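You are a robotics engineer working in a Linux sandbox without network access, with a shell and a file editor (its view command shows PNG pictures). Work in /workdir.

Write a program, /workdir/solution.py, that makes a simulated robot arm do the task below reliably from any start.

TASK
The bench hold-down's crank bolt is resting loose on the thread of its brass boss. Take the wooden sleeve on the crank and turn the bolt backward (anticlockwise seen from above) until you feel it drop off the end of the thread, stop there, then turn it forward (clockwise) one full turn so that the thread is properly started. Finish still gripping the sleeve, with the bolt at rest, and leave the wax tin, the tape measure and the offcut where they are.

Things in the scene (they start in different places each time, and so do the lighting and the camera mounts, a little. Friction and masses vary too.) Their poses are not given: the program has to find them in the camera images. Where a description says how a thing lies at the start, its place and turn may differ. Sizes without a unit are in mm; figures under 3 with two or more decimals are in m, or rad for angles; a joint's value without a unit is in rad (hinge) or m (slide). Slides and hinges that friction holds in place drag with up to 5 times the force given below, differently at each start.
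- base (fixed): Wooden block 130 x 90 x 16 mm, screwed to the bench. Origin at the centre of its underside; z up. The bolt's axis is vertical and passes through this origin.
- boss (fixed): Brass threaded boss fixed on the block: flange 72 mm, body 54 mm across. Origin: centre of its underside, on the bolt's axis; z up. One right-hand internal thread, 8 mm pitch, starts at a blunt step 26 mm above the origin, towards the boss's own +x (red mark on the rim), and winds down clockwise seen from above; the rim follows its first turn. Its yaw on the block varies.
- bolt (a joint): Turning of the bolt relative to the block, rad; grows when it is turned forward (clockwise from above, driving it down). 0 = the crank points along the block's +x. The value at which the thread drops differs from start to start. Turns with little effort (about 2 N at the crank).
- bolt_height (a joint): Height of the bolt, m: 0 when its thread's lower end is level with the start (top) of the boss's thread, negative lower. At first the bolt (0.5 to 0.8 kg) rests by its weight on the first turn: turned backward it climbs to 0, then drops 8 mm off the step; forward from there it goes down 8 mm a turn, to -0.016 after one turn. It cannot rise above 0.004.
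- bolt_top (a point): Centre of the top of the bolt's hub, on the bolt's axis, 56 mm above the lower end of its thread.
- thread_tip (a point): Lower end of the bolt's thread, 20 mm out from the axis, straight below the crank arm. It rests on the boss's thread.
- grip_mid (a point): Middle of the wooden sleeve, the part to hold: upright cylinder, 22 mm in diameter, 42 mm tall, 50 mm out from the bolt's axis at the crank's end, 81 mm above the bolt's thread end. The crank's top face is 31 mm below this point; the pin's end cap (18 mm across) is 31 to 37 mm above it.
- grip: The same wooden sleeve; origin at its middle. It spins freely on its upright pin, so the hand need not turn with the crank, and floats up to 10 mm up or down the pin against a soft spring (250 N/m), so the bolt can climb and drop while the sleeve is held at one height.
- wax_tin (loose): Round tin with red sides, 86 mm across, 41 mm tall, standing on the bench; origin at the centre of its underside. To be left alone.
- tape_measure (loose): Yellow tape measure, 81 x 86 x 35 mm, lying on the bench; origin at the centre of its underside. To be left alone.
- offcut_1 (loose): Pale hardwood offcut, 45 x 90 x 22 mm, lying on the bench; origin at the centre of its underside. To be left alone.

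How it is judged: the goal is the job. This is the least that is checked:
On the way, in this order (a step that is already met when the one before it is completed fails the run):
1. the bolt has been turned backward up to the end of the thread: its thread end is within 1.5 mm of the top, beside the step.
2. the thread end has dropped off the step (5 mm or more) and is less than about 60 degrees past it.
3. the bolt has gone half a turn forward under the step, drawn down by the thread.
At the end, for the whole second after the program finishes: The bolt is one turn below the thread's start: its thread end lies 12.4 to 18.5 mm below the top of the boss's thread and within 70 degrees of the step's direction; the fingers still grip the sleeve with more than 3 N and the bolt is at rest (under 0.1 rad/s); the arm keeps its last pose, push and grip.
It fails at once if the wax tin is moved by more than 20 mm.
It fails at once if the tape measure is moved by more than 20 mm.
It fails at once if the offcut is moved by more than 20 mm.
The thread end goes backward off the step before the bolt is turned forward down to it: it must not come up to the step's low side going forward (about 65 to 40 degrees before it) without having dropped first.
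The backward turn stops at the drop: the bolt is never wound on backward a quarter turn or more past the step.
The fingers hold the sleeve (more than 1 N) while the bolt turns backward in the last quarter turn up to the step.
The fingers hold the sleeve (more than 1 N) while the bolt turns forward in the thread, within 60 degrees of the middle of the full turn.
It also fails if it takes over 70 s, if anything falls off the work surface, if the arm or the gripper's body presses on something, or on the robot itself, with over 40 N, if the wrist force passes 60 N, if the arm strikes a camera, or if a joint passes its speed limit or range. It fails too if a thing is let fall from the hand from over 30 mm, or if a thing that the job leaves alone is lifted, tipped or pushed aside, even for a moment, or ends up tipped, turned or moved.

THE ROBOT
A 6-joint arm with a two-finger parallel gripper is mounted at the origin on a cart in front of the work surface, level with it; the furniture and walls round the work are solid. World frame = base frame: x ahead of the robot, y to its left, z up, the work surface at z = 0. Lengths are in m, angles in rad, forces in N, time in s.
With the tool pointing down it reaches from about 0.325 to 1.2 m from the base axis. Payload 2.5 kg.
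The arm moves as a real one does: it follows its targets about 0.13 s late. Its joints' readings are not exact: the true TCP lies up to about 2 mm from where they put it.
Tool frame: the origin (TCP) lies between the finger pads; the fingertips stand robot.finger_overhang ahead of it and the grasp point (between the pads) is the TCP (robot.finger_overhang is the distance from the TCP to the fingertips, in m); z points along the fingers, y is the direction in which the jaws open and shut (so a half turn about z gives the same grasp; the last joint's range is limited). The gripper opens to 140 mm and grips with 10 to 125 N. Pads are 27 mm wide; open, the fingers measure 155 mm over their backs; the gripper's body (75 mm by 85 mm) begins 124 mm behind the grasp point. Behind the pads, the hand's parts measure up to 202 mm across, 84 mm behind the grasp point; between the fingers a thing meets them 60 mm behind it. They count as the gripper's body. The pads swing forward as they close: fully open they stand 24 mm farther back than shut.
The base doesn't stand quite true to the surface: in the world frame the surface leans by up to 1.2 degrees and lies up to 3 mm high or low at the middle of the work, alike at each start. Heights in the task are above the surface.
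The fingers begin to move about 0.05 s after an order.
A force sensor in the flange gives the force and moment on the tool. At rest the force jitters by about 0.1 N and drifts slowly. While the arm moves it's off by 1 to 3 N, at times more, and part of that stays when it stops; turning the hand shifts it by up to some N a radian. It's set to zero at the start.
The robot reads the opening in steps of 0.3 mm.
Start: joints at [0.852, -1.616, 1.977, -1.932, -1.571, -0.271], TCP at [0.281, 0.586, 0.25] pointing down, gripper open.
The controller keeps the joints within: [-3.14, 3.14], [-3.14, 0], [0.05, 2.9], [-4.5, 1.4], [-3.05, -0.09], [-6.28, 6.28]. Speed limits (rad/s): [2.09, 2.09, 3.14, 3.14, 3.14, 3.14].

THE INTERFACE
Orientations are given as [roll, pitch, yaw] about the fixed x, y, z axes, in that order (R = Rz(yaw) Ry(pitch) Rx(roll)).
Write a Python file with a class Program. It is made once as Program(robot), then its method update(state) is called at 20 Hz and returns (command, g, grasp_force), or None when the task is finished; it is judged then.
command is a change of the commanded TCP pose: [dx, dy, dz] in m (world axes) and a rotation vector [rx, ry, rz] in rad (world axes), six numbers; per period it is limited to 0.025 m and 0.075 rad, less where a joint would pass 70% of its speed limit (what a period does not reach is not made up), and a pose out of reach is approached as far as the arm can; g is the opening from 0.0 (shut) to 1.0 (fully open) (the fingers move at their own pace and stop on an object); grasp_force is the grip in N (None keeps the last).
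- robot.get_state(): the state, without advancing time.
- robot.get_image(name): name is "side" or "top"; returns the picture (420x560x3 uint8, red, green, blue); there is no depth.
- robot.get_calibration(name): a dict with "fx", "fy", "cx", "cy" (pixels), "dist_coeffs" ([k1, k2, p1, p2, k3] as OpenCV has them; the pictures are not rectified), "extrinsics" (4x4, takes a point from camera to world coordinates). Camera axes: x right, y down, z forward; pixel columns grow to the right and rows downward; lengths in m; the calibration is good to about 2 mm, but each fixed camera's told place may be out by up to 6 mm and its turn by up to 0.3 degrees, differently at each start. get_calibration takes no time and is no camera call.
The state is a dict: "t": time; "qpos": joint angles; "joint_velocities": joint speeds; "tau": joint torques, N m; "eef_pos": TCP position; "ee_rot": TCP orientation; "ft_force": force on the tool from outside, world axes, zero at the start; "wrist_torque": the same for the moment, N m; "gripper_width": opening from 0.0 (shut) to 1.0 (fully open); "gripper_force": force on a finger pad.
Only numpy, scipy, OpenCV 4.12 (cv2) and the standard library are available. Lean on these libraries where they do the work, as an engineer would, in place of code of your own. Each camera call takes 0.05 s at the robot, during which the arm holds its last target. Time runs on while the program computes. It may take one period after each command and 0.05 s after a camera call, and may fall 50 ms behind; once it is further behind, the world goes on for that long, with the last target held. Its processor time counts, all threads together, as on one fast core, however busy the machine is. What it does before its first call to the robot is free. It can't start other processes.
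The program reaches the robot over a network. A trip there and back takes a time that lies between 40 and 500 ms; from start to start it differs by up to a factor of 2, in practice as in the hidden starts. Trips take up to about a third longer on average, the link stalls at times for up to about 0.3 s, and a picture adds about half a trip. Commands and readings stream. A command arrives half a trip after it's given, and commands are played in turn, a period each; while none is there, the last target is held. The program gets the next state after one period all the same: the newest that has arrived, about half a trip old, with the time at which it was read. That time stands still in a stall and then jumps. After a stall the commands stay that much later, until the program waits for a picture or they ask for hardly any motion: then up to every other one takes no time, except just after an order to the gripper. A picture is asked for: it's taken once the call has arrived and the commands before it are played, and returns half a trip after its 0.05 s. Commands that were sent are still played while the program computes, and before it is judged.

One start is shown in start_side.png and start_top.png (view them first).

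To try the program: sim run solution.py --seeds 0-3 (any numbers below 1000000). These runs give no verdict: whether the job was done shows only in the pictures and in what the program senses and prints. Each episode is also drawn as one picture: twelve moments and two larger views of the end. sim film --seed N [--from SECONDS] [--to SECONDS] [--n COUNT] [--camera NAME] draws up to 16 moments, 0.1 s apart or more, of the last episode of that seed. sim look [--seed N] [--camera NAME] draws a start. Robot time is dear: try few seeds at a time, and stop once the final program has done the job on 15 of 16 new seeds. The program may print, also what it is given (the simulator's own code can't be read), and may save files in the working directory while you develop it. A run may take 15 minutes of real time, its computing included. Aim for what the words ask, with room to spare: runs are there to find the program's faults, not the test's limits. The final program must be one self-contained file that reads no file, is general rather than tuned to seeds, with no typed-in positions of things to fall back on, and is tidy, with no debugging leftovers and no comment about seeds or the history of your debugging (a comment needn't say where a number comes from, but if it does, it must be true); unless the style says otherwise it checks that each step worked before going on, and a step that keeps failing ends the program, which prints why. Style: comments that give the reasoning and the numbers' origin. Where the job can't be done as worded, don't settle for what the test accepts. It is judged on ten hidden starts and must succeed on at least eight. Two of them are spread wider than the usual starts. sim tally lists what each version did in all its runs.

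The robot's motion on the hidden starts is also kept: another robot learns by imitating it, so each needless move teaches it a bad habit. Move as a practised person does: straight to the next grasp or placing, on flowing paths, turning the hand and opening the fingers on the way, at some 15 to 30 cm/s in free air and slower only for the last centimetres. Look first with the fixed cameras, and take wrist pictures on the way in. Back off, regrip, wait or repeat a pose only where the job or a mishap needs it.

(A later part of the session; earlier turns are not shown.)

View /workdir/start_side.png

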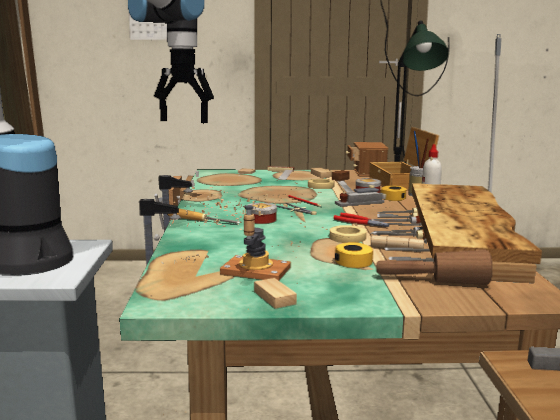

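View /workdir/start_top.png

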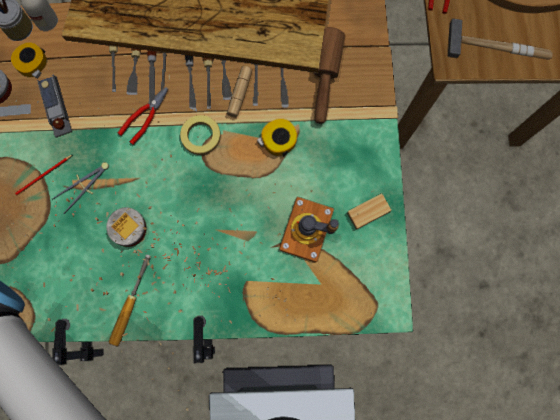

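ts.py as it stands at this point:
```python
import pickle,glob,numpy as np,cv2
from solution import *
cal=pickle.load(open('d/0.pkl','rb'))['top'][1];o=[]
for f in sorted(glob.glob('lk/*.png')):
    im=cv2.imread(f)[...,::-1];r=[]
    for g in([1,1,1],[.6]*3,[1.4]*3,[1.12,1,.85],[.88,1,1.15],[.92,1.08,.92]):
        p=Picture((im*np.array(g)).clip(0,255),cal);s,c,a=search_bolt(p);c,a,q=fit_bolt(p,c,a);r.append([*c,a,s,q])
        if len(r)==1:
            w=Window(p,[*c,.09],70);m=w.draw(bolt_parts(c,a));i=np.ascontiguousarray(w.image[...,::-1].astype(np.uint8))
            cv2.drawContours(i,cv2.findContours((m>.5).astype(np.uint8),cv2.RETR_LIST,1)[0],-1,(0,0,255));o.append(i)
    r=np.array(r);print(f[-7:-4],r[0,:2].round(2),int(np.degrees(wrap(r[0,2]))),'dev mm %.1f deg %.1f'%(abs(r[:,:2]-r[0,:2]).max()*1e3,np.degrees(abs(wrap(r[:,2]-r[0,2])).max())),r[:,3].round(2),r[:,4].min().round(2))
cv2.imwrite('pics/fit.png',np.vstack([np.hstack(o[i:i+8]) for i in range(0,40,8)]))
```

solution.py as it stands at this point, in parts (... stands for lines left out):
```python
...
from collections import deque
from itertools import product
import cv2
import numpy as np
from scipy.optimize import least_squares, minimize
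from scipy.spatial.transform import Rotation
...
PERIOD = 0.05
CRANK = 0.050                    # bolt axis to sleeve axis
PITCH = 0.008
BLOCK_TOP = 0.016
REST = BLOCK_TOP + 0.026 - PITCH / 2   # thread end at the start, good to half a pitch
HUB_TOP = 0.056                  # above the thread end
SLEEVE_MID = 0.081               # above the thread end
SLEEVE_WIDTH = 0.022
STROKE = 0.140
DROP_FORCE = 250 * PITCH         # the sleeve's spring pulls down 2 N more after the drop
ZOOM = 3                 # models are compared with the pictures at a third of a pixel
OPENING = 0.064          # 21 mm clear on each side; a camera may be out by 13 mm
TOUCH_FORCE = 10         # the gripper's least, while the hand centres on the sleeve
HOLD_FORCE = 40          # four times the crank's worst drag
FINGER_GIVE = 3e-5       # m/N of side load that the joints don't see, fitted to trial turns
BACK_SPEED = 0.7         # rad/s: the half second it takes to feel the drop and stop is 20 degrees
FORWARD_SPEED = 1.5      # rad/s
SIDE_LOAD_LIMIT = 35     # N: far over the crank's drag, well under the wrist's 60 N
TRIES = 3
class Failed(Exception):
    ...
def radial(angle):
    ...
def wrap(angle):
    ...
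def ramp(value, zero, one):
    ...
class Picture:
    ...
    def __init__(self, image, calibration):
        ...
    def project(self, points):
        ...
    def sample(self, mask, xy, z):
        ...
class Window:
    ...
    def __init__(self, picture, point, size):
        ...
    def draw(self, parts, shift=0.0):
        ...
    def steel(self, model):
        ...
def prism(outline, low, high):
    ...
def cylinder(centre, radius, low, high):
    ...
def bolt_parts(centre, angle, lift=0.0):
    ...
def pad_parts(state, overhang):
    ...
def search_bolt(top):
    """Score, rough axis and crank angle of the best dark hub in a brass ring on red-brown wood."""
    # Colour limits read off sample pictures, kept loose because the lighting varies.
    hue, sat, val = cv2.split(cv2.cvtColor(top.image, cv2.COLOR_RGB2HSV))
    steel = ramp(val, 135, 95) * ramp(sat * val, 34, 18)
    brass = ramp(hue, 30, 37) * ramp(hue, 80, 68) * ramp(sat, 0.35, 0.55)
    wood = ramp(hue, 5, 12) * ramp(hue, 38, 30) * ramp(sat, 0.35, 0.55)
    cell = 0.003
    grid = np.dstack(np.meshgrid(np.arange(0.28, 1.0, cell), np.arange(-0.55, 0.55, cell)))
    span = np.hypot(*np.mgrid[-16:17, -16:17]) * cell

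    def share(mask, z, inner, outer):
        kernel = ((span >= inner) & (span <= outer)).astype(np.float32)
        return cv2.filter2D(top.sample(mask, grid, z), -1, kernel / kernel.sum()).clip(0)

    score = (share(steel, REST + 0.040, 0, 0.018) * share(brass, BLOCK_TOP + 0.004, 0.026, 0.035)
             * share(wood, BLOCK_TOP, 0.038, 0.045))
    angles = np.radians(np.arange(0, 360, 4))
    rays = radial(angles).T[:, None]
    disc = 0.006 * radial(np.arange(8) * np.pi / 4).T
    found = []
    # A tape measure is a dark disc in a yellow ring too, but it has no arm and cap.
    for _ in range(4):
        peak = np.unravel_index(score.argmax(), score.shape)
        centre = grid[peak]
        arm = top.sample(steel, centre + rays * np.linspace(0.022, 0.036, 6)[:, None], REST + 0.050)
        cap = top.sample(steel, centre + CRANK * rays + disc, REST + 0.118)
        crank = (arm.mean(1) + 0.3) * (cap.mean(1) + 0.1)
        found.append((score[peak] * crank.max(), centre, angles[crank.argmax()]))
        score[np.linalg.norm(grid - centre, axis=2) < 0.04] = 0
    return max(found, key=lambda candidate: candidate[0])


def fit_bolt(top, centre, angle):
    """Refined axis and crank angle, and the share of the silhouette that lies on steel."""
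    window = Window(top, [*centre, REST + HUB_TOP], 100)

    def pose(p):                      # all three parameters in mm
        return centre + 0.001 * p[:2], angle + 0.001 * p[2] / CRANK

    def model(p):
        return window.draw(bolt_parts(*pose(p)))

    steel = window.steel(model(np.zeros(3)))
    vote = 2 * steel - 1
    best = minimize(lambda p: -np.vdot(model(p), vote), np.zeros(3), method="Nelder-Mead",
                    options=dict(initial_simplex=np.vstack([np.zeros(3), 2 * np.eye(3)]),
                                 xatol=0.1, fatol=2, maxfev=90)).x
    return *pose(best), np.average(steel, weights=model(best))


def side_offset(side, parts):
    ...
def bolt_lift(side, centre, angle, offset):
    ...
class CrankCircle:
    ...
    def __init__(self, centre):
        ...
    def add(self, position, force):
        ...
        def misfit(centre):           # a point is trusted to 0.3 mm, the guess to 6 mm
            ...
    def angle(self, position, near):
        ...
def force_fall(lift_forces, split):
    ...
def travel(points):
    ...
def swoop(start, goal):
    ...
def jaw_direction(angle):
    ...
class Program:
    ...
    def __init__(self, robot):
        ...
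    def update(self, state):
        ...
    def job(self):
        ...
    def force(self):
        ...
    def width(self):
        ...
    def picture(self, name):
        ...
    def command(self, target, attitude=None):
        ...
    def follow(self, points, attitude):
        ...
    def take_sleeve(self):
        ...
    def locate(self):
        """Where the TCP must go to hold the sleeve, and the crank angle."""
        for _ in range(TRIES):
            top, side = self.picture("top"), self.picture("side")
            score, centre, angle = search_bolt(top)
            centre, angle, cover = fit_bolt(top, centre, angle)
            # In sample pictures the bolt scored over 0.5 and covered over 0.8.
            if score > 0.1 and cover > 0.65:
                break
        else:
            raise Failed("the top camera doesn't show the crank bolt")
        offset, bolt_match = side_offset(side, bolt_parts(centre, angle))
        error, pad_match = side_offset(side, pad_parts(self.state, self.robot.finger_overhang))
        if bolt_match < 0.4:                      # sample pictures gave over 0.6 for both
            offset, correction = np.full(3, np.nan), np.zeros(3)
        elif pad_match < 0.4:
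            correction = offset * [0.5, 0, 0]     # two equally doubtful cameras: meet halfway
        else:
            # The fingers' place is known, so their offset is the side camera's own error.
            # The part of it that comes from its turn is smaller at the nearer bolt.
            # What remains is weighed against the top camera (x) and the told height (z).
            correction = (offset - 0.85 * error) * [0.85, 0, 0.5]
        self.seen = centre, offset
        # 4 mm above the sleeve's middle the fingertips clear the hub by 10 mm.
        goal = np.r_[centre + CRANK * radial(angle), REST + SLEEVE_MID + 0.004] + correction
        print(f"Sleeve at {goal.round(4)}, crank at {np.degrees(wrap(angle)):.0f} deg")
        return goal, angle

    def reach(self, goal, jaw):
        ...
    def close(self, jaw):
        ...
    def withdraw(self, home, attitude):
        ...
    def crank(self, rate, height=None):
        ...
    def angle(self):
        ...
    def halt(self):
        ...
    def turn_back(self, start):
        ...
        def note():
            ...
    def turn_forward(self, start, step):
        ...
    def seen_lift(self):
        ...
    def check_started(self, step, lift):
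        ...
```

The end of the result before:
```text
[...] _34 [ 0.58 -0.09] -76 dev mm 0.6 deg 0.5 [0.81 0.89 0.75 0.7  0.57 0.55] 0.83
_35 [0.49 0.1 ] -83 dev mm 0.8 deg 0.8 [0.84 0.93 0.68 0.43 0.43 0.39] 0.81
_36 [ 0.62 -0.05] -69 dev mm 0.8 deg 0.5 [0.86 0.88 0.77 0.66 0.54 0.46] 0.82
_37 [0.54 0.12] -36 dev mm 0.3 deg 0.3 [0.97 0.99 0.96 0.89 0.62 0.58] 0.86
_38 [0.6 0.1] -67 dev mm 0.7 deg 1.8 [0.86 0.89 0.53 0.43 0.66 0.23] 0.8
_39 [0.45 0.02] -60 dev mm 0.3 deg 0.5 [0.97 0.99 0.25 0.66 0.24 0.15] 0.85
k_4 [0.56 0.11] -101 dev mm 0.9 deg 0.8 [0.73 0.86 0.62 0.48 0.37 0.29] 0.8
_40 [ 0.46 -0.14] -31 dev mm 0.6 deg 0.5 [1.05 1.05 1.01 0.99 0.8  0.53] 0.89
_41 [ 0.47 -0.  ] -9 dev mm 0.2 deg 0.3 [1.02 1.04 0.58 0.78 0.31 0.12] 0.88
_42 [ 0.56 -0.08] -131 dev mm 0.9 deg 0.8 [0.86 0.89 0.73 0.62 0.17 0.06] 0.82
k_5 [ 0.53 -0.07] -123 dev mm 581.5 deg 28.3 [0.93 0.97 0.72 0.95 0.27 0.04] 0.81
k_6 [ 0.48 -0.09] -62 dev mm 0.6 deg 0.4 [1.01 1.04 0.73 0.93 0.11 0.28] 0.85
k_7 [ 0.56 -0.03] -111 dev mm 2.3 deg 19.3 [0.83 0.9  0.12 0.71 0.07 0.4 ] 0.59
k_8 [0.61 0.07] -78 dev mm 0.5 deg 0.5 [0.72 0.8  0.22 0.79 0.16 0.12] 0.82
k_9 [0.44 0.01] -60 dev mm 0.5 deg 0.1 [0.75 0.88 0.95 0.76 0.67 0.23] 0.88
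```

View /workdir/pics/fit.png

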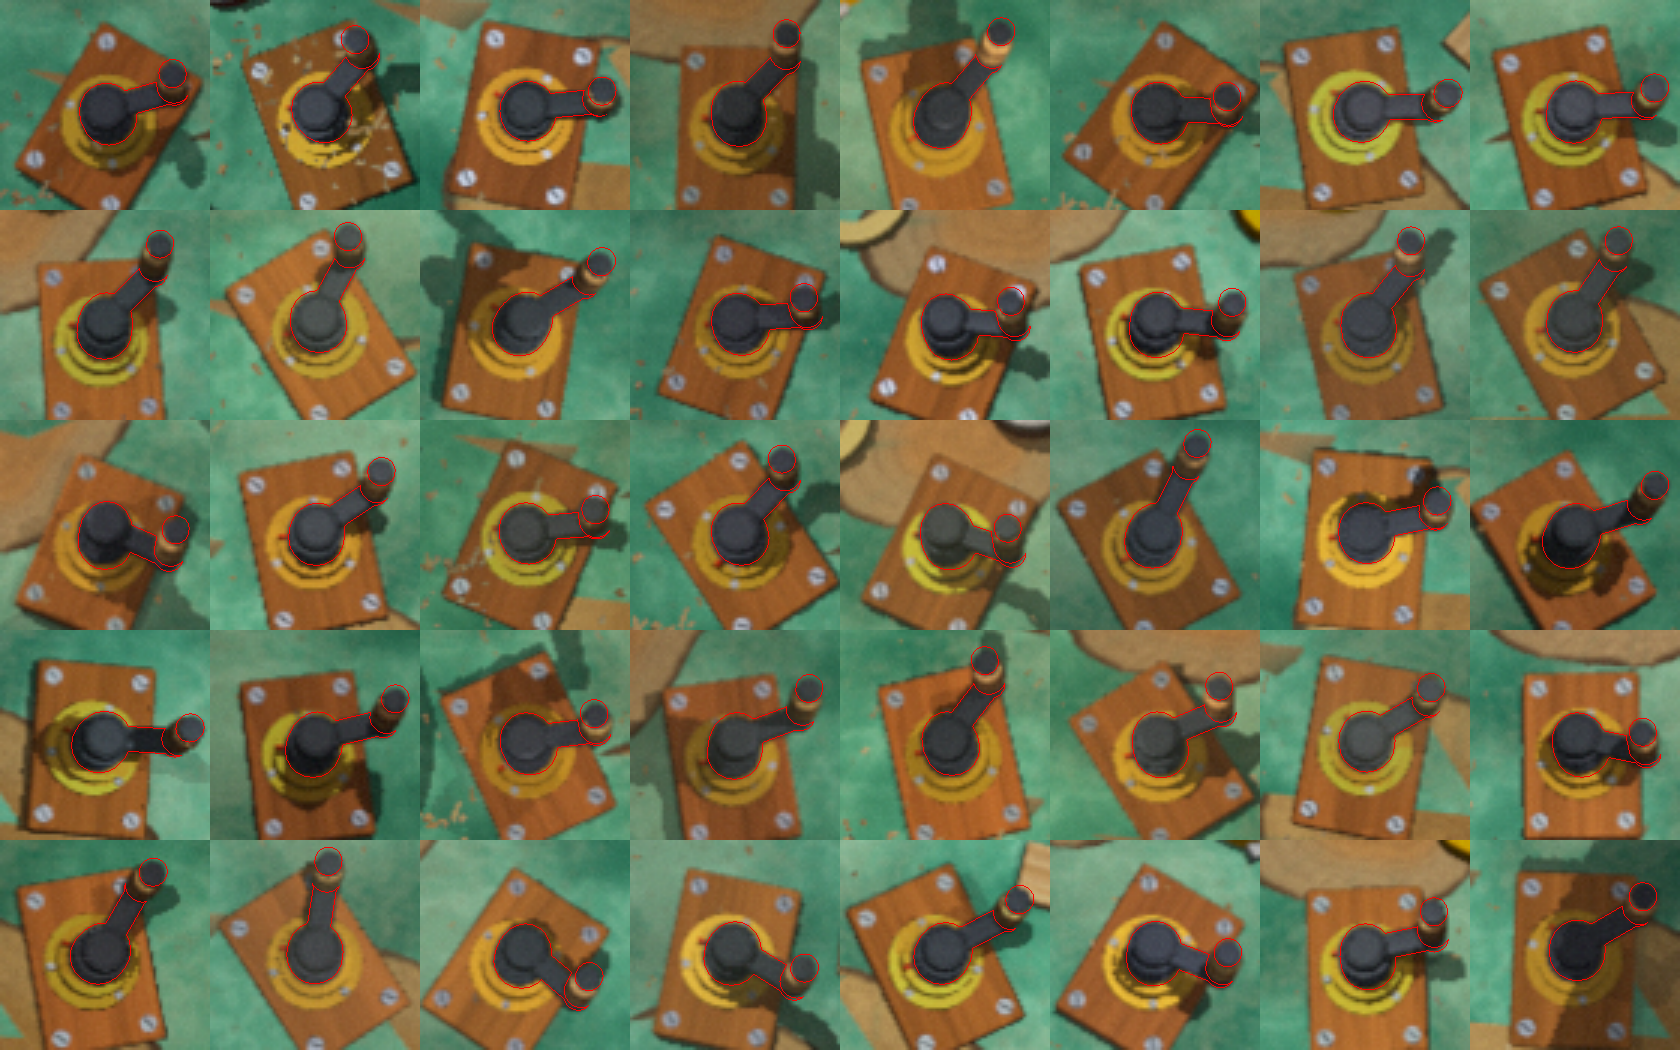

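```bash
cd /workdir; python3 -c "
import glob,cv2,numpy as np
m=np.array([cv2.imread(f)[...,::-1].mean((0,1)) for f in glob.glob('lk/*')]);print(m.mean(0),m.std(0),(m/m.mean(1,keepdims=True)).std(0))"
python3 - <<'E'
import glob,cv2,numpy as np
m=np.mean([cv2.imread(f)[...,::-1].mean((0,1)) for f in glob.glob('lk/*')],0).round().astype(int)
s=open('solution.py').read()
def R(a,b):
    global s
    assert s.count(a)==1,a
    s=s.replace(a,b)
R('''    # Colour limits read off sample pictures, kept loose because the lighting varies.
    hue, sat, val = cv2.split(cv2.cvtColor(top.image, cv2.COLOR_RGB2HSV))
''','''    # Scaling to the mean colour of sample pictures takes out exposure and tint;
    # the colour limits were read off such pictures and kept loose.
    balanced = top.image * np.float32(np.array([%d, %d, %d]) / top.image.mean((0, 1)))
    hue, sat, val = cv2.split(cv2.cvtColor(balanced, cv2.COLOR_RGB2HSV))
'''%tuple(m))
R('''    best = minimize(lambda p: -np.vdot(model(p), vote), np.zeros(3), method="Nelder-Mead",
                    options=dict(initial_simplex=np.vstack([np.zeros(3), 2 * np.eye(3)]),
''','''
    def cost(p):
        return -np.vdot(model(p), vote)

    # A shadow can pull the rough angle aside, so scan 40 mm of arc each way first.
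    first = min((np.array([0.0, 0.0, arc]) for arc in range(-40, 41, 4)), key=cost)
    best = minimize(cost, first, method="Nelder-Mead",
                    options=dict(initial_simplex=np.vstack([first, first + 2 * np.eye(3)]),
''')
R("In sample pictures the bolt scored over 0.5 and covered over 0.8.","In sample pictures the bolt scored over 0.4 and covered over 0.75.")
open('solution.py','w').write(s)
E
python3 ts.py
cat > inj.py <<'E'

_Q=Program
_ff=force_fall
class Program(_Q):
    n=0
    def locate(s):
        g,a=super().locate(); s.n+=1
        return (g+np.r_[radial(jaw_direction(a)-np.pi/2)*.032,0.0] if s.n==1 else g+np.r_[radial(jaw_direction(a))*.008,0]),a
_once=[]
def force_fall(f,i):
    if len(f)>=30 and not _once: _once.append(1); return 1.0
    return _ff(f,i)
E
cat solution.py wrap.py inj.py > exp.py; sim run exp.py --seeds 8-9
```

```text
[107.1255541  110.57741582  84.02252562] [8.01795811 7.41962807 5.89205667] [0.02018601 0.00656093 0.01919733]
_10 [0.48 0.08] -74 dev mm 0.4 deg 0.6 [0.91 0.91 0.91 0.91 0.91 0.91] 0.84
_11 [0.45 0.17] -40 dev mm 0.4 deg 0.3 [0.74 0.74 0.74 0.74 0.74 0.74] 0.85
_12 [0.41 0.03] -85 dev mm 0.3 deg 0.6 [0.76 0.76 0.76 0.76 0.76 0.76] 0.88
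_13 [0.58 0.04] -44 dev mm 0.5 deg 0.5 [0.71 0.71 0.71 0.71 0.71 0.71] 0.83
_14 [ 0.6  -0.11] -40 dev mm 0.3 deg 0.5 [0.85 0.85 0.85 0.85 0.85 0.85] 0.83
_15 [0.48 0.08] -93 dev mm 0.2 deg 0.5 [0.68 0.68 0.68 0.68 0.68 0.68] 0.84
_16 [ 0.46 -0.09] -90 dev mm 0.4 deg 0.5 [0.94 0.94 0.94 0.94 0.94 0.94] 0.85
_17 [ 0.5  -0.04] -88 dev mm 0.5 deg 0.8 [0.98 0.98 0.98 0.98 0.98 0.98] 0.86
_18 [ 0.61 -0.04] -44 dev mm 0.5 deg 0.9 [0.93 0.93 0.93 0.93 0.93 0.93] 0.85
_19 [0.49 0.07] -28 dev mm 0.3 deg 0.5 [0.99 0.99 0.99 0.99 0.99 0.99] 0.88
_20 [ 0.54 -0.16] -59 dev mm 0.8 deg 1.8 [0.78 0.78 0.78 0.78 0.78 0.78] 0.81
_21 [0.5  0.12] -86 dev mm 0.3 deg 0.9 [0.87 0.87 0.87 0.87 0.87 0.87] 0.84
_22 [0.61 0.13] -95 dev mm 0.7 deg 1.4 [0.81 0.81 0.81 0.81 0.81 0.81] 0.75
_23 [ 0.59 -0.01] -96 dev mm 0.5 deg 1.5 [0.61 0.61 0.61 0.61 0.61 0.61] 0.81
_24 [0.57 0.04] -38 dev mm 0.5 deg 0.5 [0.91 0.91 0.91 0.91 0.91 0.91] 0.85
_25 [ 0.48 -0.01] -34 dev mm 0.3 deg 0.5 [0.94 0.94 0.94 0.94 0.94 0.94] 0.91
_26 [ 0.66 -0.02] -115 dev mm 0.4 deg 0.7 [0.49 0.49 0.49 0.49 0.49 0.49] 0.83
_27 [ 0.5  -0.02] -56 dev mm 0.4 deg 0.6 [0.87 0.87 0.86 0.87 0.87 0.87] 0.88
_28 [0.46 0.08] -86 dev mm 0.6 deg 0.5 [0.9  0.9  0.89 0.9  0.9  0.9 ] 0.87
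_29 [0.5 0.1] -43 dev mm 0.7 deg 0.6 [1. 1. 1. 1. 1. 1.] 0.85
k_3 [0.62 0.11] -109 dev mm 0.3 deg 1.2 [0.67 0.67 0.67 0.67 0.67 0.67] 0.84
_30 [ 0.58 -0.1 ] -27 dev mm 0.4 deg 0.4 [0.62 0.62 0.62 0.62 0.62 0.62] 0.85
_31 [0.46 0.04] -79 dev mm 0.4 deg 0.4 [0.96 0.96 0.96 0.96 0.96 0.96] 0.86
_32 [ 0.58 -0.13] -72 dev mm 0.6 deg 0.8 [0.92 0.92 0.92 0.92 0.92 0.92] 0.87
_33 [ 0.47 -0.12] -94 dev mm 0.7 deg 0.6 [0.89 0.89 0.89 0.89 0.89 0.89] 0.84
_34 [ 0.58 -0.09] -76 dev mm 0.6 deg 0.5 [0.78 0.78 0.78 0.78 0.78 0.78] 0.83
_35 [0.49 0.1 ] -83 dev mm 0.5 deg 0.5 [0.88 0.88 0.88 0.88 0.88 0.88] 0.81
_36 [ 0.62 -0.05] -69 dev mm 0.7 deg 0.7 [0.86 0.86 0.86 0.86 0.86 0.86] 0.82
_37 [0.54 0.12] -36 dev mm 0.3 deg 0.4 [0.97 0.97 0.97 0.97 0.97 0.97] 0.86
_38 [0.6 0.1] -67 dev mm 0.7 deg 1.8 [0.85 0.85 0.85 0.85 0.85 0.85] 0.8
_39 [0.45 0.02] -60 dev mm 0.2 deg 0.2 [0.97 0.97 0.97 0.97 0.97 0.97] 0.85
k_4 [0.56 0.11] -101 dev mm 0.8 deg 0.9 [0.76 0.76 0.75 0.76 0.76 0.76] 0.74
_40 [ 0.46 -0.14] -31 dev mm 0.6 deg 0.5 [1.04 1.04 1.04 1.04 1.04 1.04] 0.89
_41 [ 0.47 -0.  ] -9 dev mm 0.2 deg 0.4 [1.02 1.02 1.02 1.02 1.02 1.02] 0.88
_42 [ 0.56 -0.08] -131 dev mm 0.9 deg 0.8 [0.84 0.84 0.85 0.84 0.84 0.84] 0.82
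k_5 [ 0.53 -0.07] -123 dev mm 0.8 deg 1.6 [0.92 0.92 0.92 0.92 0.92 0.92] 0.81
k_6 [ 0.48 -0.09] -62 dev mm 0.6 deg 0.4 [1.02 1.02 1.02 1.02 1.02 1.02] 0.85
k_7 [ 0.56 -0.03] -111 dev mm 0.5 deg 0.8 [0.87 0.87 0.87 0.87 0.87 0.87] 0.83
k_8 [0.61 0.07] -78 dev mm 0.6 deg 0.3 [0.71 0.71 0.71 0.71 0.71 0.71] 0.78
k_9 [0.44 0.01] -60 dev mm 0.5 deg 0.1 [0.76 0.76 0.76 0.76 0.76 0.76] 0.88
seed 8: ran (25.98 s, 0.31 s of it while the program computed)
  peaks (forces smoothed over 0.04 s; joint_speed as a share of its limit): {'wrist_N': 9.31, 'joint_speed': 0.29}
  printed:
    Sleeve at [0.4743 0.0486 0.1231], crank at -24 deg
    Trying again: the fingers closed on nothing
    Sleeve at [0.4743 0.0486 0.1235], crank at -24 deg
    After 55 deg back the force fell -0.2 N and the bolt -1 mm; stopped 1 deg on
    After 109 deg back the force fell 1.8 N and the bolt 9 mm; stopped 20 deg on
    Turned the bolt 359 deg forward from the step; it went down 7 mm; grip 45 N
    log 4303
seed 9: ran (28.52 s, 0.41 s of it while the program computed)
  peaks (forces smoothed over 0.04 s; joint_speed as a share of its limit): {'wrist_N': 10.88, 'joint_speed': 0.24}
  printed:
    Sleeve at [0.6964 0.0061 0.1226], crank at -18 deg
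    Trying again: the fingers closed on nothing
    Sleeve at [0.6964 0.006  0.1226], crank at -18 deg
    After 32 deg back the force fell 0.3 N and the bolt 1 mm; stopped 29 deg on
    After 150 deg back the force fell 1.5 N and the bolt 11 mm; stopped 21 deg on
    Turned the bolt 360 deg forward from the step; it went down 9 mm; grip 45 N
    log 6573
seed 8 drawn, picture: /workdir/pics/film_21_8.png
seed 9 drawn, picture: /workdir/pics/film_21_9.png
2 run
```

```bash
cd /workdir; sim run solution.py --seeds 2000-2007 | grep -v drawn
```

```text
seed 2000: ran (18.21 s, 0.2 s of it while the program computed)
  peaks (forces smoothed over 0.04 s; joint_speed as a share of its limit): {'wrist_N': 16.97, 'joint_speed': 0.29}
  printed:
    Sleeve at [ 0.5283 -0.0567  0.1224], crank at -75 deg
    After 145 deg back the force fell 1.8 N and the bolt 9 mm; stopped 26 deg on
    Turned the bolt 360 deg forward from the step; it went down 9 mm; grip 45 N
seed 2001: ran (18.31 s, 0.2 s of it while the program computed)
  peaks (forces smoothed over 0.04 s; joint_speed as a share of its limit): {'wrist_N': 10.56, 'joint_speed': 0.34}
  printed:
    Sleeve at [ 0.4516 -0.1279  0.1207], crank at -21 deg
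    After 155 deg back the force fell 2.0 N and the bolt 9 mm; stopped 22 deg on
    Turned the bolt 360 deg forward from the step; it went down 9 mm; grip 45 N
seed 2002: ran (17.41 s, 0.2 s of it while the program computed)
  peaks (forces smoothed over 0.04 s; joint_speed as a share of its limit): {'wrist_N': 19.55, 'joint_speed': 0.3}
  printed:
    Sleeve at [0.4609 0.1211 0.1233], crank at -124 deg
    After 148 deg back the force fell 1.6 N and the bolt 9 mm; stopped 21 deg on
    Turned the bolt 360 deg forward from the step; it went down 7 mm; grip 45 N
seed 2003: ran (16.2 s, 0.3 s of it while the program computed)
  peaks (forces smoothed over 0.04 s; joint_speed as a share of its limit): {'wrist_N': 7.25, 'joint_speed': 0.24}
  printed:
    Sleeve at [0.6506 0.0325 0.1241], crank at -21 deg
    After 113 deg back the force fell 1.5 N and the bolt 11 mm; stopped 16 deg on
    Turned the bolt 359 deg forward from the step; it went down 8 mm; grip 45 N
seed 2004: ran (19.54 s, 0.12 s of it while the program computed)
  peaks (forces smoothed over 0.04 s; joint_speed as a share of its limit): {'wrist_N': 16.35, 'joint_speed': 0.36}
  printed:
    Sleeve at [ 0.4184 -0.0887  0.1209], crank at -90 deg
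    After 195 deg back the force fell 1.7 N and the bolt 8 mm; stopped 20 deg on
    Turned the bolt 360 deg forward from the step; it went down 9 mm; grip 45 N
seed 2005: ran (16.65 s, 0.26 s of it while the program computed)
  peaks (forces smoothed over 0.04 s; joint_speed as a share of its limit): {'wrist_N': 6.59, 'joint_speed': 0.28}
  printed:
    Sleeve at [0.5106 0.0717 0.1227], crank at -10 deg
    After 131 deg back the force fell 1.7 N and the bolt 12 mm; stopped 25 deg on
    Turned the bolt 360 deg forward from the step; it went down 10 mm; grip 45 N
seed 2006: ran (18.57 s, 0.17 s of it while the program computed)
  peaks (forces smoothed over 0.04 s; joint_speed as a share of its limit): {'wrist_N': 8.87, 'joint_speed': 0.27}
  printed:
    Sleeve at [0.5653 0.0107 0.1235], crank at -114 deg
    After 174 deg back the force fell 1.7 N and the bolt 9 mm; stopped 24 deg on
    Turned the bolt 359 deg forward from the step; it went down 6 mm; grip 45 N
seed 2007: ran (17.82 s, 0.19 s of it while the program computed)
  peaks (forces smoothed over 0.04 s; joint_speed as a share of its limit): {'wrist_N': 15.77, 'joint_speed': 0.31}
  printed:
    Sleeve at [ 0.4905 -0.0928  0.1225], crank at -74 deg
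    After 129 deg back the force fell 1.6 N and the bolt 8 mm; stopped 21 deg on
    Turned the bolt 359 deg forward from the step; it went down 8 mm; grip 45 N
8 run
```

```bash
cd /workdir; sim run solution.py --seeds 2008-2015 | grep -v "^  printed"; sim film --seed 2005 --from 3 --to 16.5 --n 12 --camera side; sim tally
```

```text
seed 2008: ran (18.82 s, 0.17 s of it while the program computed)
  peaks (forces smoothed over 0.04 s; joint_speed as a share of its limit): {'wrist_N': 19.46, 'joint_speed': 0.27}
    Sleeve at [ 0.5838 -0.0471  0.1238], crank at -73 deg
    After 153 deg back the force fell 1.7 N and the bolt 8 mm; stopped 26 deg on
    Turned the bolt 359 deg forward from the step; it went down 7 mm; grip 45 N
seed 2009: ran (18.27 s, 0.21 s of it while the program computed)
  peaks (forces smoothed over 0.04 s; joint_speed as a share of its limit): {'wrist_N': 19.52, 'joint_speed': 0.27}
    Sleeve at [0.5331 0.0704 0.124 ], crank at -91 deg
    After 149 deg back the force fell 1.4 N and the bolt 9 mm; stopped 24 deg on
    Turned the bolt 359 deg forward from the step; it went down 7 mm; grip 45 N
seed 2010: ran (18.21 s, 0.15 s of it while the program computed)
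  peaks (forces smoothed over 0.04 s; joint_speed as a share of its limit): {'wrist_N': 19.46, 'joint_speed': 0.29}
    Sleeve at [ 0.5224 -0.0008  0.1222], crank at -68 deg
    After 158 deg back the force fell 1.8 N and the bolt 7 mm; stopped 21 deg on
    Turned the bolt 359 deg forward from the step; it went down 7 mm; grip 45 N
seed 2011: ran (19.08 s, 0.23 s of it while the program computed)
  peaks (forces smoothed over 0.04 s; joint_speed as a share of its limit): {'wrist_N': 5.32, 'joint_speed': 0.34}
    Sleeve at [ 0.4238 -0.0199  0.1229], crank at -131 deg
    After 188 deg back the force fell 1.6 N and the bolt 10 mm; stopped 26 deg on
    Turned the bolt 360 deg forward from the step; it went down 7 mm; grip 45 N
seed 2012: ran (17.65 s, 0.17 s of it while the program computed)
  peaks (forces smoothed over 0.04 s; joint_speed as a share of its limit): {'wrist_N': 14.54, 'joint_speed': 0.27}
    Sleeve at [ 0.6117 -0.1002  0.1235], crank at -54 deg
    After 112 deg back the force fell 1.7 N and the bolt 9 mm; stopped 26 deg on
    Turned the bolt 360 deg forward from the step; it went down 8 mm; grip 45 N
seed 2013: ran (20.47 s, 0.33 s of it while the program computed)
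  peaks (forces smoothed over 0.04 s; joint_speed as a share of its limit): {'wrist_N': 19.45, 'joint_speed': 0.26}
    Sleeve at [ 0.6089 -0.0033  0.1234], crank at -72 deg
    After 218 deg back the force fell 1.9 N and the bolt 6 mm; stopped 27 deg on
    Turned the bolt 360 deg forward from the step; it went down 9 mm; grip 45 N
seed 2014: ran (18.9 s, 0.18 s of it while the program computed)
  peaks (forces smoothed over 0.04 s; joint_speed as a share of its limit): {'wrist_N': 19.47, 'joint_speed': 0.27}
    Sleeve at [ 0.5946 -0.0285  0.123 ], crank at -82 deg
    After 185 deg back the force fell 1.5 N and the bolt 10 mm; stopped 23 deg on
    Turned the bolt 359 deg forward from the step; it went down 8 mm; grip 45 N
seed 2015: ran (18.03 s, 0.13 s of it while the program computed)
  peaks (forces smoothed over 0.04 s; joint_speed as a share of its limit): {'wrist_N': 5.84, 'joint_speed': 0.26}
    Sleeve at [ 0.6287 -0.0867  0.1228], crank at -26 deg
    After 167 deg back the force fell 2.0 N and the bolt 9 mm; stopped 19 deg on
    Turned the bolt 360 deg forward from the step; it went down 8 mm; grip 45 N
seed 2008 drawn, picture: /workdir/pics/film_37_2008.png
seed 2009 drawn, picture: /workdir/pics/film_37_2009.png
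seed 2010 drawn, picture: /workdir/pics/film_37_2010.png
seed 2011 drawn, picture: /workdir/pics/film_37_2011.png
seed 2012 drawn, picture: /workdir/pics/film_37_2012.png
seed 2013 drawn, picture: /workdir/pics/film_37_2013.png
seed 2014 drawn, picture: /workdir/pics/film_37_2014.png
seed 2015 drawn, picture: /workdir/pics/film_37_2015.png
8 run
picture: /workdir/pics/part_0_2005.png
version 1, grab.py: 12 runs, on seeds 0-11; peak wrist force 0 N, highest fall 0 mm, largest shift of a thing to be left alone 0 mm
version 2, exp.py: 3 runs, on seeds 0-2; peak wrist force 34 N, highest fall 0 mm, largest shift of a thing to be left alone 0 mm
version 3, exp.py: 4 runs, on seeds 1-4; peak wrist force 20 N, highest fall 0 mm, largest shift of a thing to be left alone 0 mm
version 4, exp.py: 2 runs, on seeds 8-9; peak wrist force 11 N, highest fall 0 mm, largest shift of a thing to be left alone 0 mm
version 5, solution.py as it stands: 16 runs, on seeds 2000-2015; peak wrist force 20 N, highest fall 0 mm, largest shift of a thing to be left alone 0 mm
```

View /workdir/pics/part_0_2005.png

View /workdir/pics/film_37_2013.png

```bash
cd /workdir; sed -n '/^class Program/,$p' solution.py; grep -n "DBG\|seed\|open(" solution.py
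```

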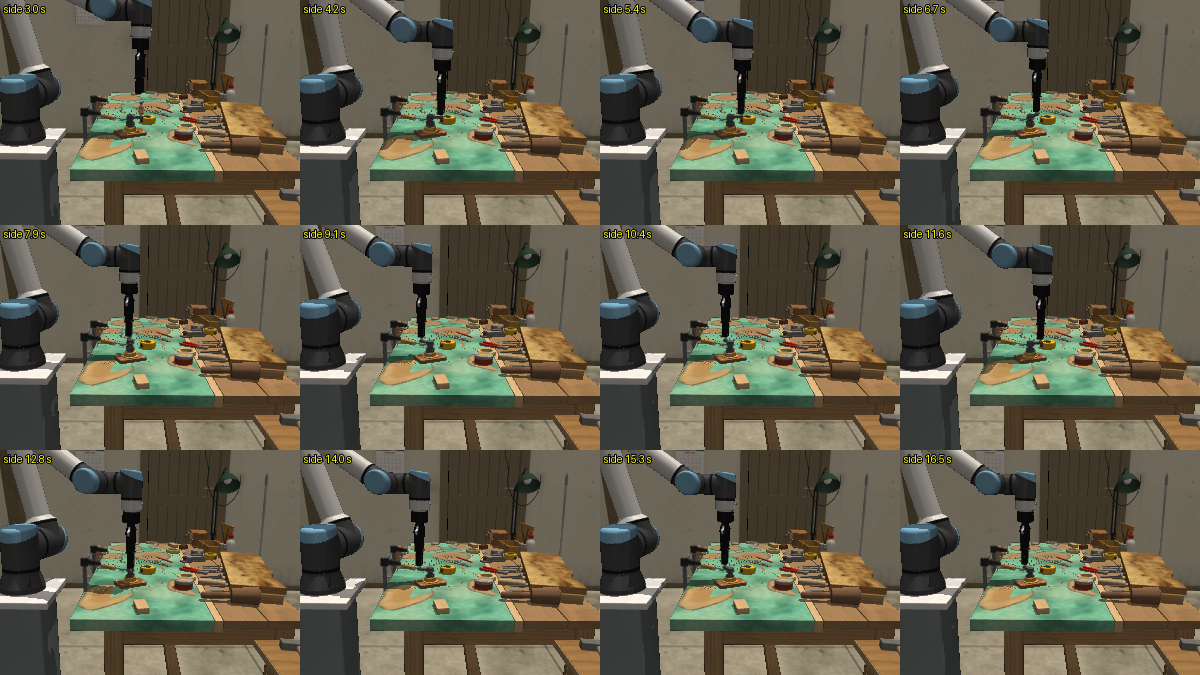

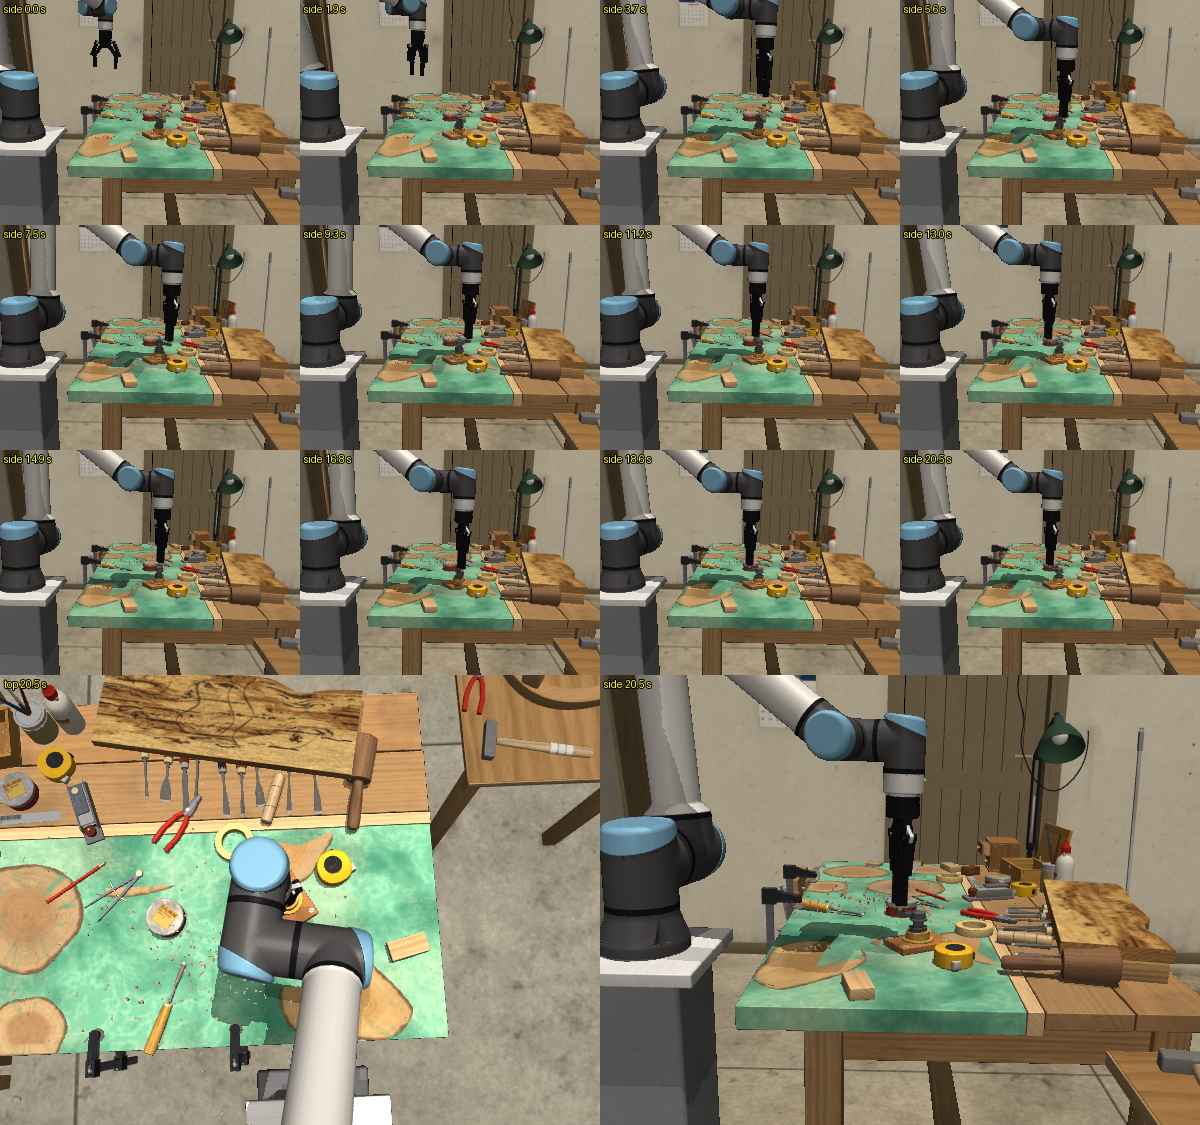

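```text
class Program:
    """Each step is a generator that yields one command a period."""

    def __init__(self, robot):
        self.robot = robot
        self.steps = self.job()
        self.state = None
        self.target = self.attitude = None      # the commanded pose
        self.opening, self.grip = STROKE, TOUCH_FORCE
        self.bias = np.zeros(3)                 # the force sensor's reading with the hand free
        self.seen = None                        # the bolt's axis and side offset at the start
        self.circle = None
        self.aim = self.rate = 0.0              # commanded crank angle and its rate

    def update(self, state):
        self.state = state
        try:
            return next(self.steps, None)
        except Failed as reason:
            print("Stopped:", reason)
            return None

    def job(self):
        self.target = np.array(self.state["eef_pos"])
        self.attitude = Rotation.from_euler("xyz", self.state["ee_rot"])
        start = yield from self.take_sleeve()
        step, lift = yield from self.turn_back(start)
        yield from self.turn_forward(start, step)
        self.check_started(step, lift)

    # -- basics

    def force(self):
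        return np.asarray(self.state["ft_force"]) - self.bias

    def width(self):
        return self.state["gripper_width"] * STROKE

    def picture(self, name):
        return Picture(self.robot.get_image(name), self.robot.get_calibration(name))

    def command(self, target, attitude=None):
        attitude = self.attitude if attitude is None else attitude
        change = np.r_[target - self.target, (attitude * self.attitude.inv()).as_rotvec()]
        self.target, self.attitude = target, attitude
        return change, self.opening / STROKE, self.grip

    def follow(self, points, attitude):
        """Travel along a path; the hand has finished turning at 80% of the way."""
        first = self.attitude
        turn = (attitude * first.inv()).as_rotvec()
        for position, done in travel(points):
            eased = 0.5 - 0.5 * np.cos(np.pi * ramp(done, 0, 0.8))
            yield self.command(position, Rotation.from_rotvec(turn * eased) * first)

    # -- taking the sleeve

    def take_sleeve(self):
        """Look, reach and grip; returns the crank angle."""
        home, home_attitude = self.target, self.attitude
        for attempt in range(1, TRIES + 1):
            goal, angle = self.locate()
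            jaw = jaw_direction(angle)
            try:
                yield from self.reach(goal, jaw)
                yield from self.close(radial(jaw))
            except Failed as reason:
                if attempt == TRIES:
                    raise
                print("Trying again:", reason)
                yield from self.withdraw(home, home_attitude)
            else:
                self.circle = CrankCircle(self.target[:2] - CRANK * radial(angle))
                self.aim = angle
                return angle

    def locate(self):
        """Where the TCP must go to hold the sleeve, and the crank angle."""
        for _ in range(TRIES):
            top, side = self.picture("top"), self.picture("side")
            score, centre, angle = search_bolt(top)
            centre, angle, cover = fit_bolt(top, centre, angle)
            # In sample pictures the bolt scored over 0.4 and covered over 0.75.
            if score > 0.1 and cover > 0.65:
                break
        else:
            raise Failed("the top camera doesn't show the crank bolt")
        offset, bolt_match = side_offset(side, bolt_parts(centre, angle))
        error, pad_match = side_offset(side, pad_parts(self.state, self.robot.finger_overhang))
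        if bolt_match < 0.4:                      # sample pictures gave over 0.6 for both
            offset, correction = np.full(3, np.nan), np.zeros(3)
        elif pad_match < 0.4:
            correction = offset * [0.5, 0, 0]     # two equally doubtful cameras: meet halfway
        else:
            # The fingers' place is known, so their offset is the side camera's own error.
            # The part of it that comes from its turn is smaller at the nearer bolt.
            # What remains is weighed against the top camera (x) and the told height (z).
            correction = (offset - 0.85 * error) * [0.85, 0, 0.5]
        self.seen = centre, offset
        # 4 mm above the sleeve's middle the fingertips clear the hub by 10 mm.
        goal = np.r_[centre + CRANK * radial(angle), REST + SLEEVE_MID + 0.004] + correction
        print(f"Sleeve at {goal.round(4)}, crank at {np.degrees(wrap(angle)):.0f} deg")
        return goal, angle

    def reach(self, goal, jaw):
        self.opening, self.grip = OPENING, TOUCH_FORCE
        attitude = Rotation.from_euler("xyz", [np.pi, 0, jaw - np.pi / 2])
        for command in self.follow(swoop(self.target, goal), attitude):
            yield command
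            if self.target[2] > goal[2] + 0.055:  # the fingertips are still above the cap
                self.bias = np.array(self.state["ft_force"])
            elif self.force()[2] > 12:            # moving, the sensor is off by a few N
                raise Failed("a finger met something on the way down")

    def close(self, jaw):
        """Close gently, give way to the finger that touches first, then grip firmly."""
        free = []
        for opening in np.linspace(OPENING, 0.016, 10):
            self.opening = opening
            if self.width() > OPENING - 0.010:    # no finger touches yet: zero the force sensor
                free.append(self.state["ft_force"])
                self.bias = np.median(free, axis=0)
            yield self.command(self.target)
        self.opening = 0.0
        for _ in range(80):
            push = self.force()[:2] @ jaw
            gap = self.width() - SLEEVE_WIDTH
            if gap < -0.008:
                raise Failed("the fingers closed on nothing")
            if gap < 0.001 and self.state["gripper_force"] > 3 and abs(push) < 6:
                break
            # Gains low enough for the arm's 8 N/mm behind a third of a second of delay.
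            speed = 0.0003 * push + (np.sign(push) * max(gap, 0) if abs(push) > 4 else 0)
            yield self.command(self.target + np.r_[jaw, 0] * np.clip(speed, -0.02, 0.02) * PERIOD)
        else:
            raise Failed("the fingers didn't settle on the sleeve")
        self.grip = HOLD_FORCE
        for _ in range(30):
            yield self.command(self.target)
            if self.state["gripper_force"] > HOLD_FORCE / 2:
                return
        raise Failed("the grip didn't build up")

    def withdraw(self, home, attitude):
        """Let go and return to where the arm doesn't hide the bench from the top camera."""
        self.opening = OPENING
        for _ in range(8):
            yield self.command(self.target)
        clear = self.target[2] + 0.06
        for command in self.follow(swoop(home, self.target)[::-1], attitude):
            yield command
            if self.target[2] > clear:
                self.opening = STROKE
        for _ in range(12):
            yield self.command(self.target)

    # -- turning

    def crank(self, rate, height=None):
        """One period's command along the circle, the rate changing by at most 3 rad/s^2."""
        if self.state["gripper_force"] < 3 or self.width() < SLEEVE_WIDTH - 0.008:
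            raise Failed("the sleeve slipped out of the fingers")
        load = self.force()[:2]
        if np.linalg.norm(load) > SIDE_LOAD_LIMIT:
            raise Failed("the crank is jammed")
        self.circle.add(self.state["eef_pos"][:2], load)
        self.rate += np.clip(rate - self.rate, -3 * PERIOD, 3 * PERIOD)
        # Going on from the last target keeps the path smooth when the centre is revised.
        self.aim = self.circle.angle(self.target, self.aim) + self.rate * PERIOD
        radius = np.linalg.norm(self.target[:2] - self.circle.centre)
        radius += np.clip(0.5 * (CRANK - radius), -0.0006, 0.0006)
        height = self.target[2] if height is None else height
        return self.command(np.r_[self.circle.centre + radius * radial(self.aim), height])

    def angle(self):
        return self.circle.angle(self.state["eef_pos"], self.aim)

    def halt(self):
        """Brake, and hold until fresh readings show the hand at rest."""
        last = self.state
        for _ in range(60):
            yield self.crank(0)
            elapsed = self.state["t"] - last["t"]
            if elapsed > 0.04:
                speed = np.linalg.norm(self.state["eef_pos"] - last["eef_pos"]) / elapsed
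                if abs(self.rate) < 1e-6 and speed < 0.002 and abs(self.angle() - self.aim) < 0.1:
                    return
                last = self.state
        raise Failed("the crank didn't come to rest where it was sent")

    def turn_back(self, start):
        """Turn backward at one height until the drop; returns its angle and the height seen after."""
        forces, places, times = [], [], []

        def note():
            if not times or self.state["t"] > times[-1]:      # a stalled link repeats its reading
                times.append(self.state["t"])
                forces.append(self.force()[2])
                places.append(self.state["eef_pos"])

        checked = 0
        while self.aim < start + 2 * np.pi + 0.5:             # the step lies within one turn
            # The first 20 degrees are slower, while the circle's centre is being learnt.
            yield self.crank(BACK_SPEED * (0.3 + 0.7 * ramp(self.aim - start, 0, 0.35)))
            note()
            count = len(forces)
            # A needless stop costs little and a missed drop the job, so stop at under half the fall.
            if count < max(14, checked + 6) or force_fall(forces, count - 6) < 0.43 * DROP_FORCE:
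                continue
            for command in self.halt():
                yield command
                note()
            split = max(range(count - 8, len(forces) - 3), key=lambda i: force_fall(forces, i))
            fall = force_fall(forces, split)
            # Without a drop the bolt would only have climbed the thread since the first picture.
            lift = self.seen_lift()
            sunk = PITCH * (self.angle() - start) / (2 * np.pi) - lift
            step = self.circle.angle(places[split], self.aim)
            print(f"After {np.degrees(step - start):.0f} deg back the force fell {fall:.1f} N and the "
                  f"bolt {1000 * sunk:.0f} mm; stopped {np.degrees(self.angle() - step):.0f} deg on")
            # Force and picture vote; if the picture shows nothing, the force decides alone.
            if np.nanmean([fall / DROP_FORCE, np.clip(sunk / PITCH, 0, 1)]) > 0.55:
                return step, lift
            checked = len(forces)
        yield from self.halt()
        raise Failed("no drop was felt in a whole turn backward")

    def turn_forward(self, start, step):
        """One full turn on from the step, sinking so that the sleeve ends in mid-float."""
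        first, end, height = self.aim, step - 2 * np.pi, self.target[2]
        sink = 2 * PITCH - PITCH * (step - start) / (2 * np.pi)
        while self.aim > end + 0.005:
            left = self.aim - end
            rate = min(FORWARD_SPEED, np.sqrt(2 * 1.5 * left))      # brakes at 1.5 rad/s^2
            yield self.crank(-rate, height - sink * ramp(self.aim, first, end))
        yield from self.halt()

    def seen_lift(self):
        centre, offset = self.seen
        return bolt_lift(self.picture("side"), centre, self.angle(), offset)

    def check_started(self, step, lift):
        """A bolt in its thread has been drawn down a pitch; one riding on top has not."""
        drawn = lift - self.seen_lift()
        if drawn < PITCH / 2:
            raise Failed(f"the turn drew the bolt down by only {1000 * drawn:.1f} mm")
        descent = "its height can't be seen" if np.isnan(drawn) else f"it went down {1000 * drawn:.0f} mm"
        print(f"Turned the bolt {np.degrees(step - self.angle()):.0f} deg forward from the step; {descent}; "
              f"grip {self.state['gripper_force']:.0f} N")
```

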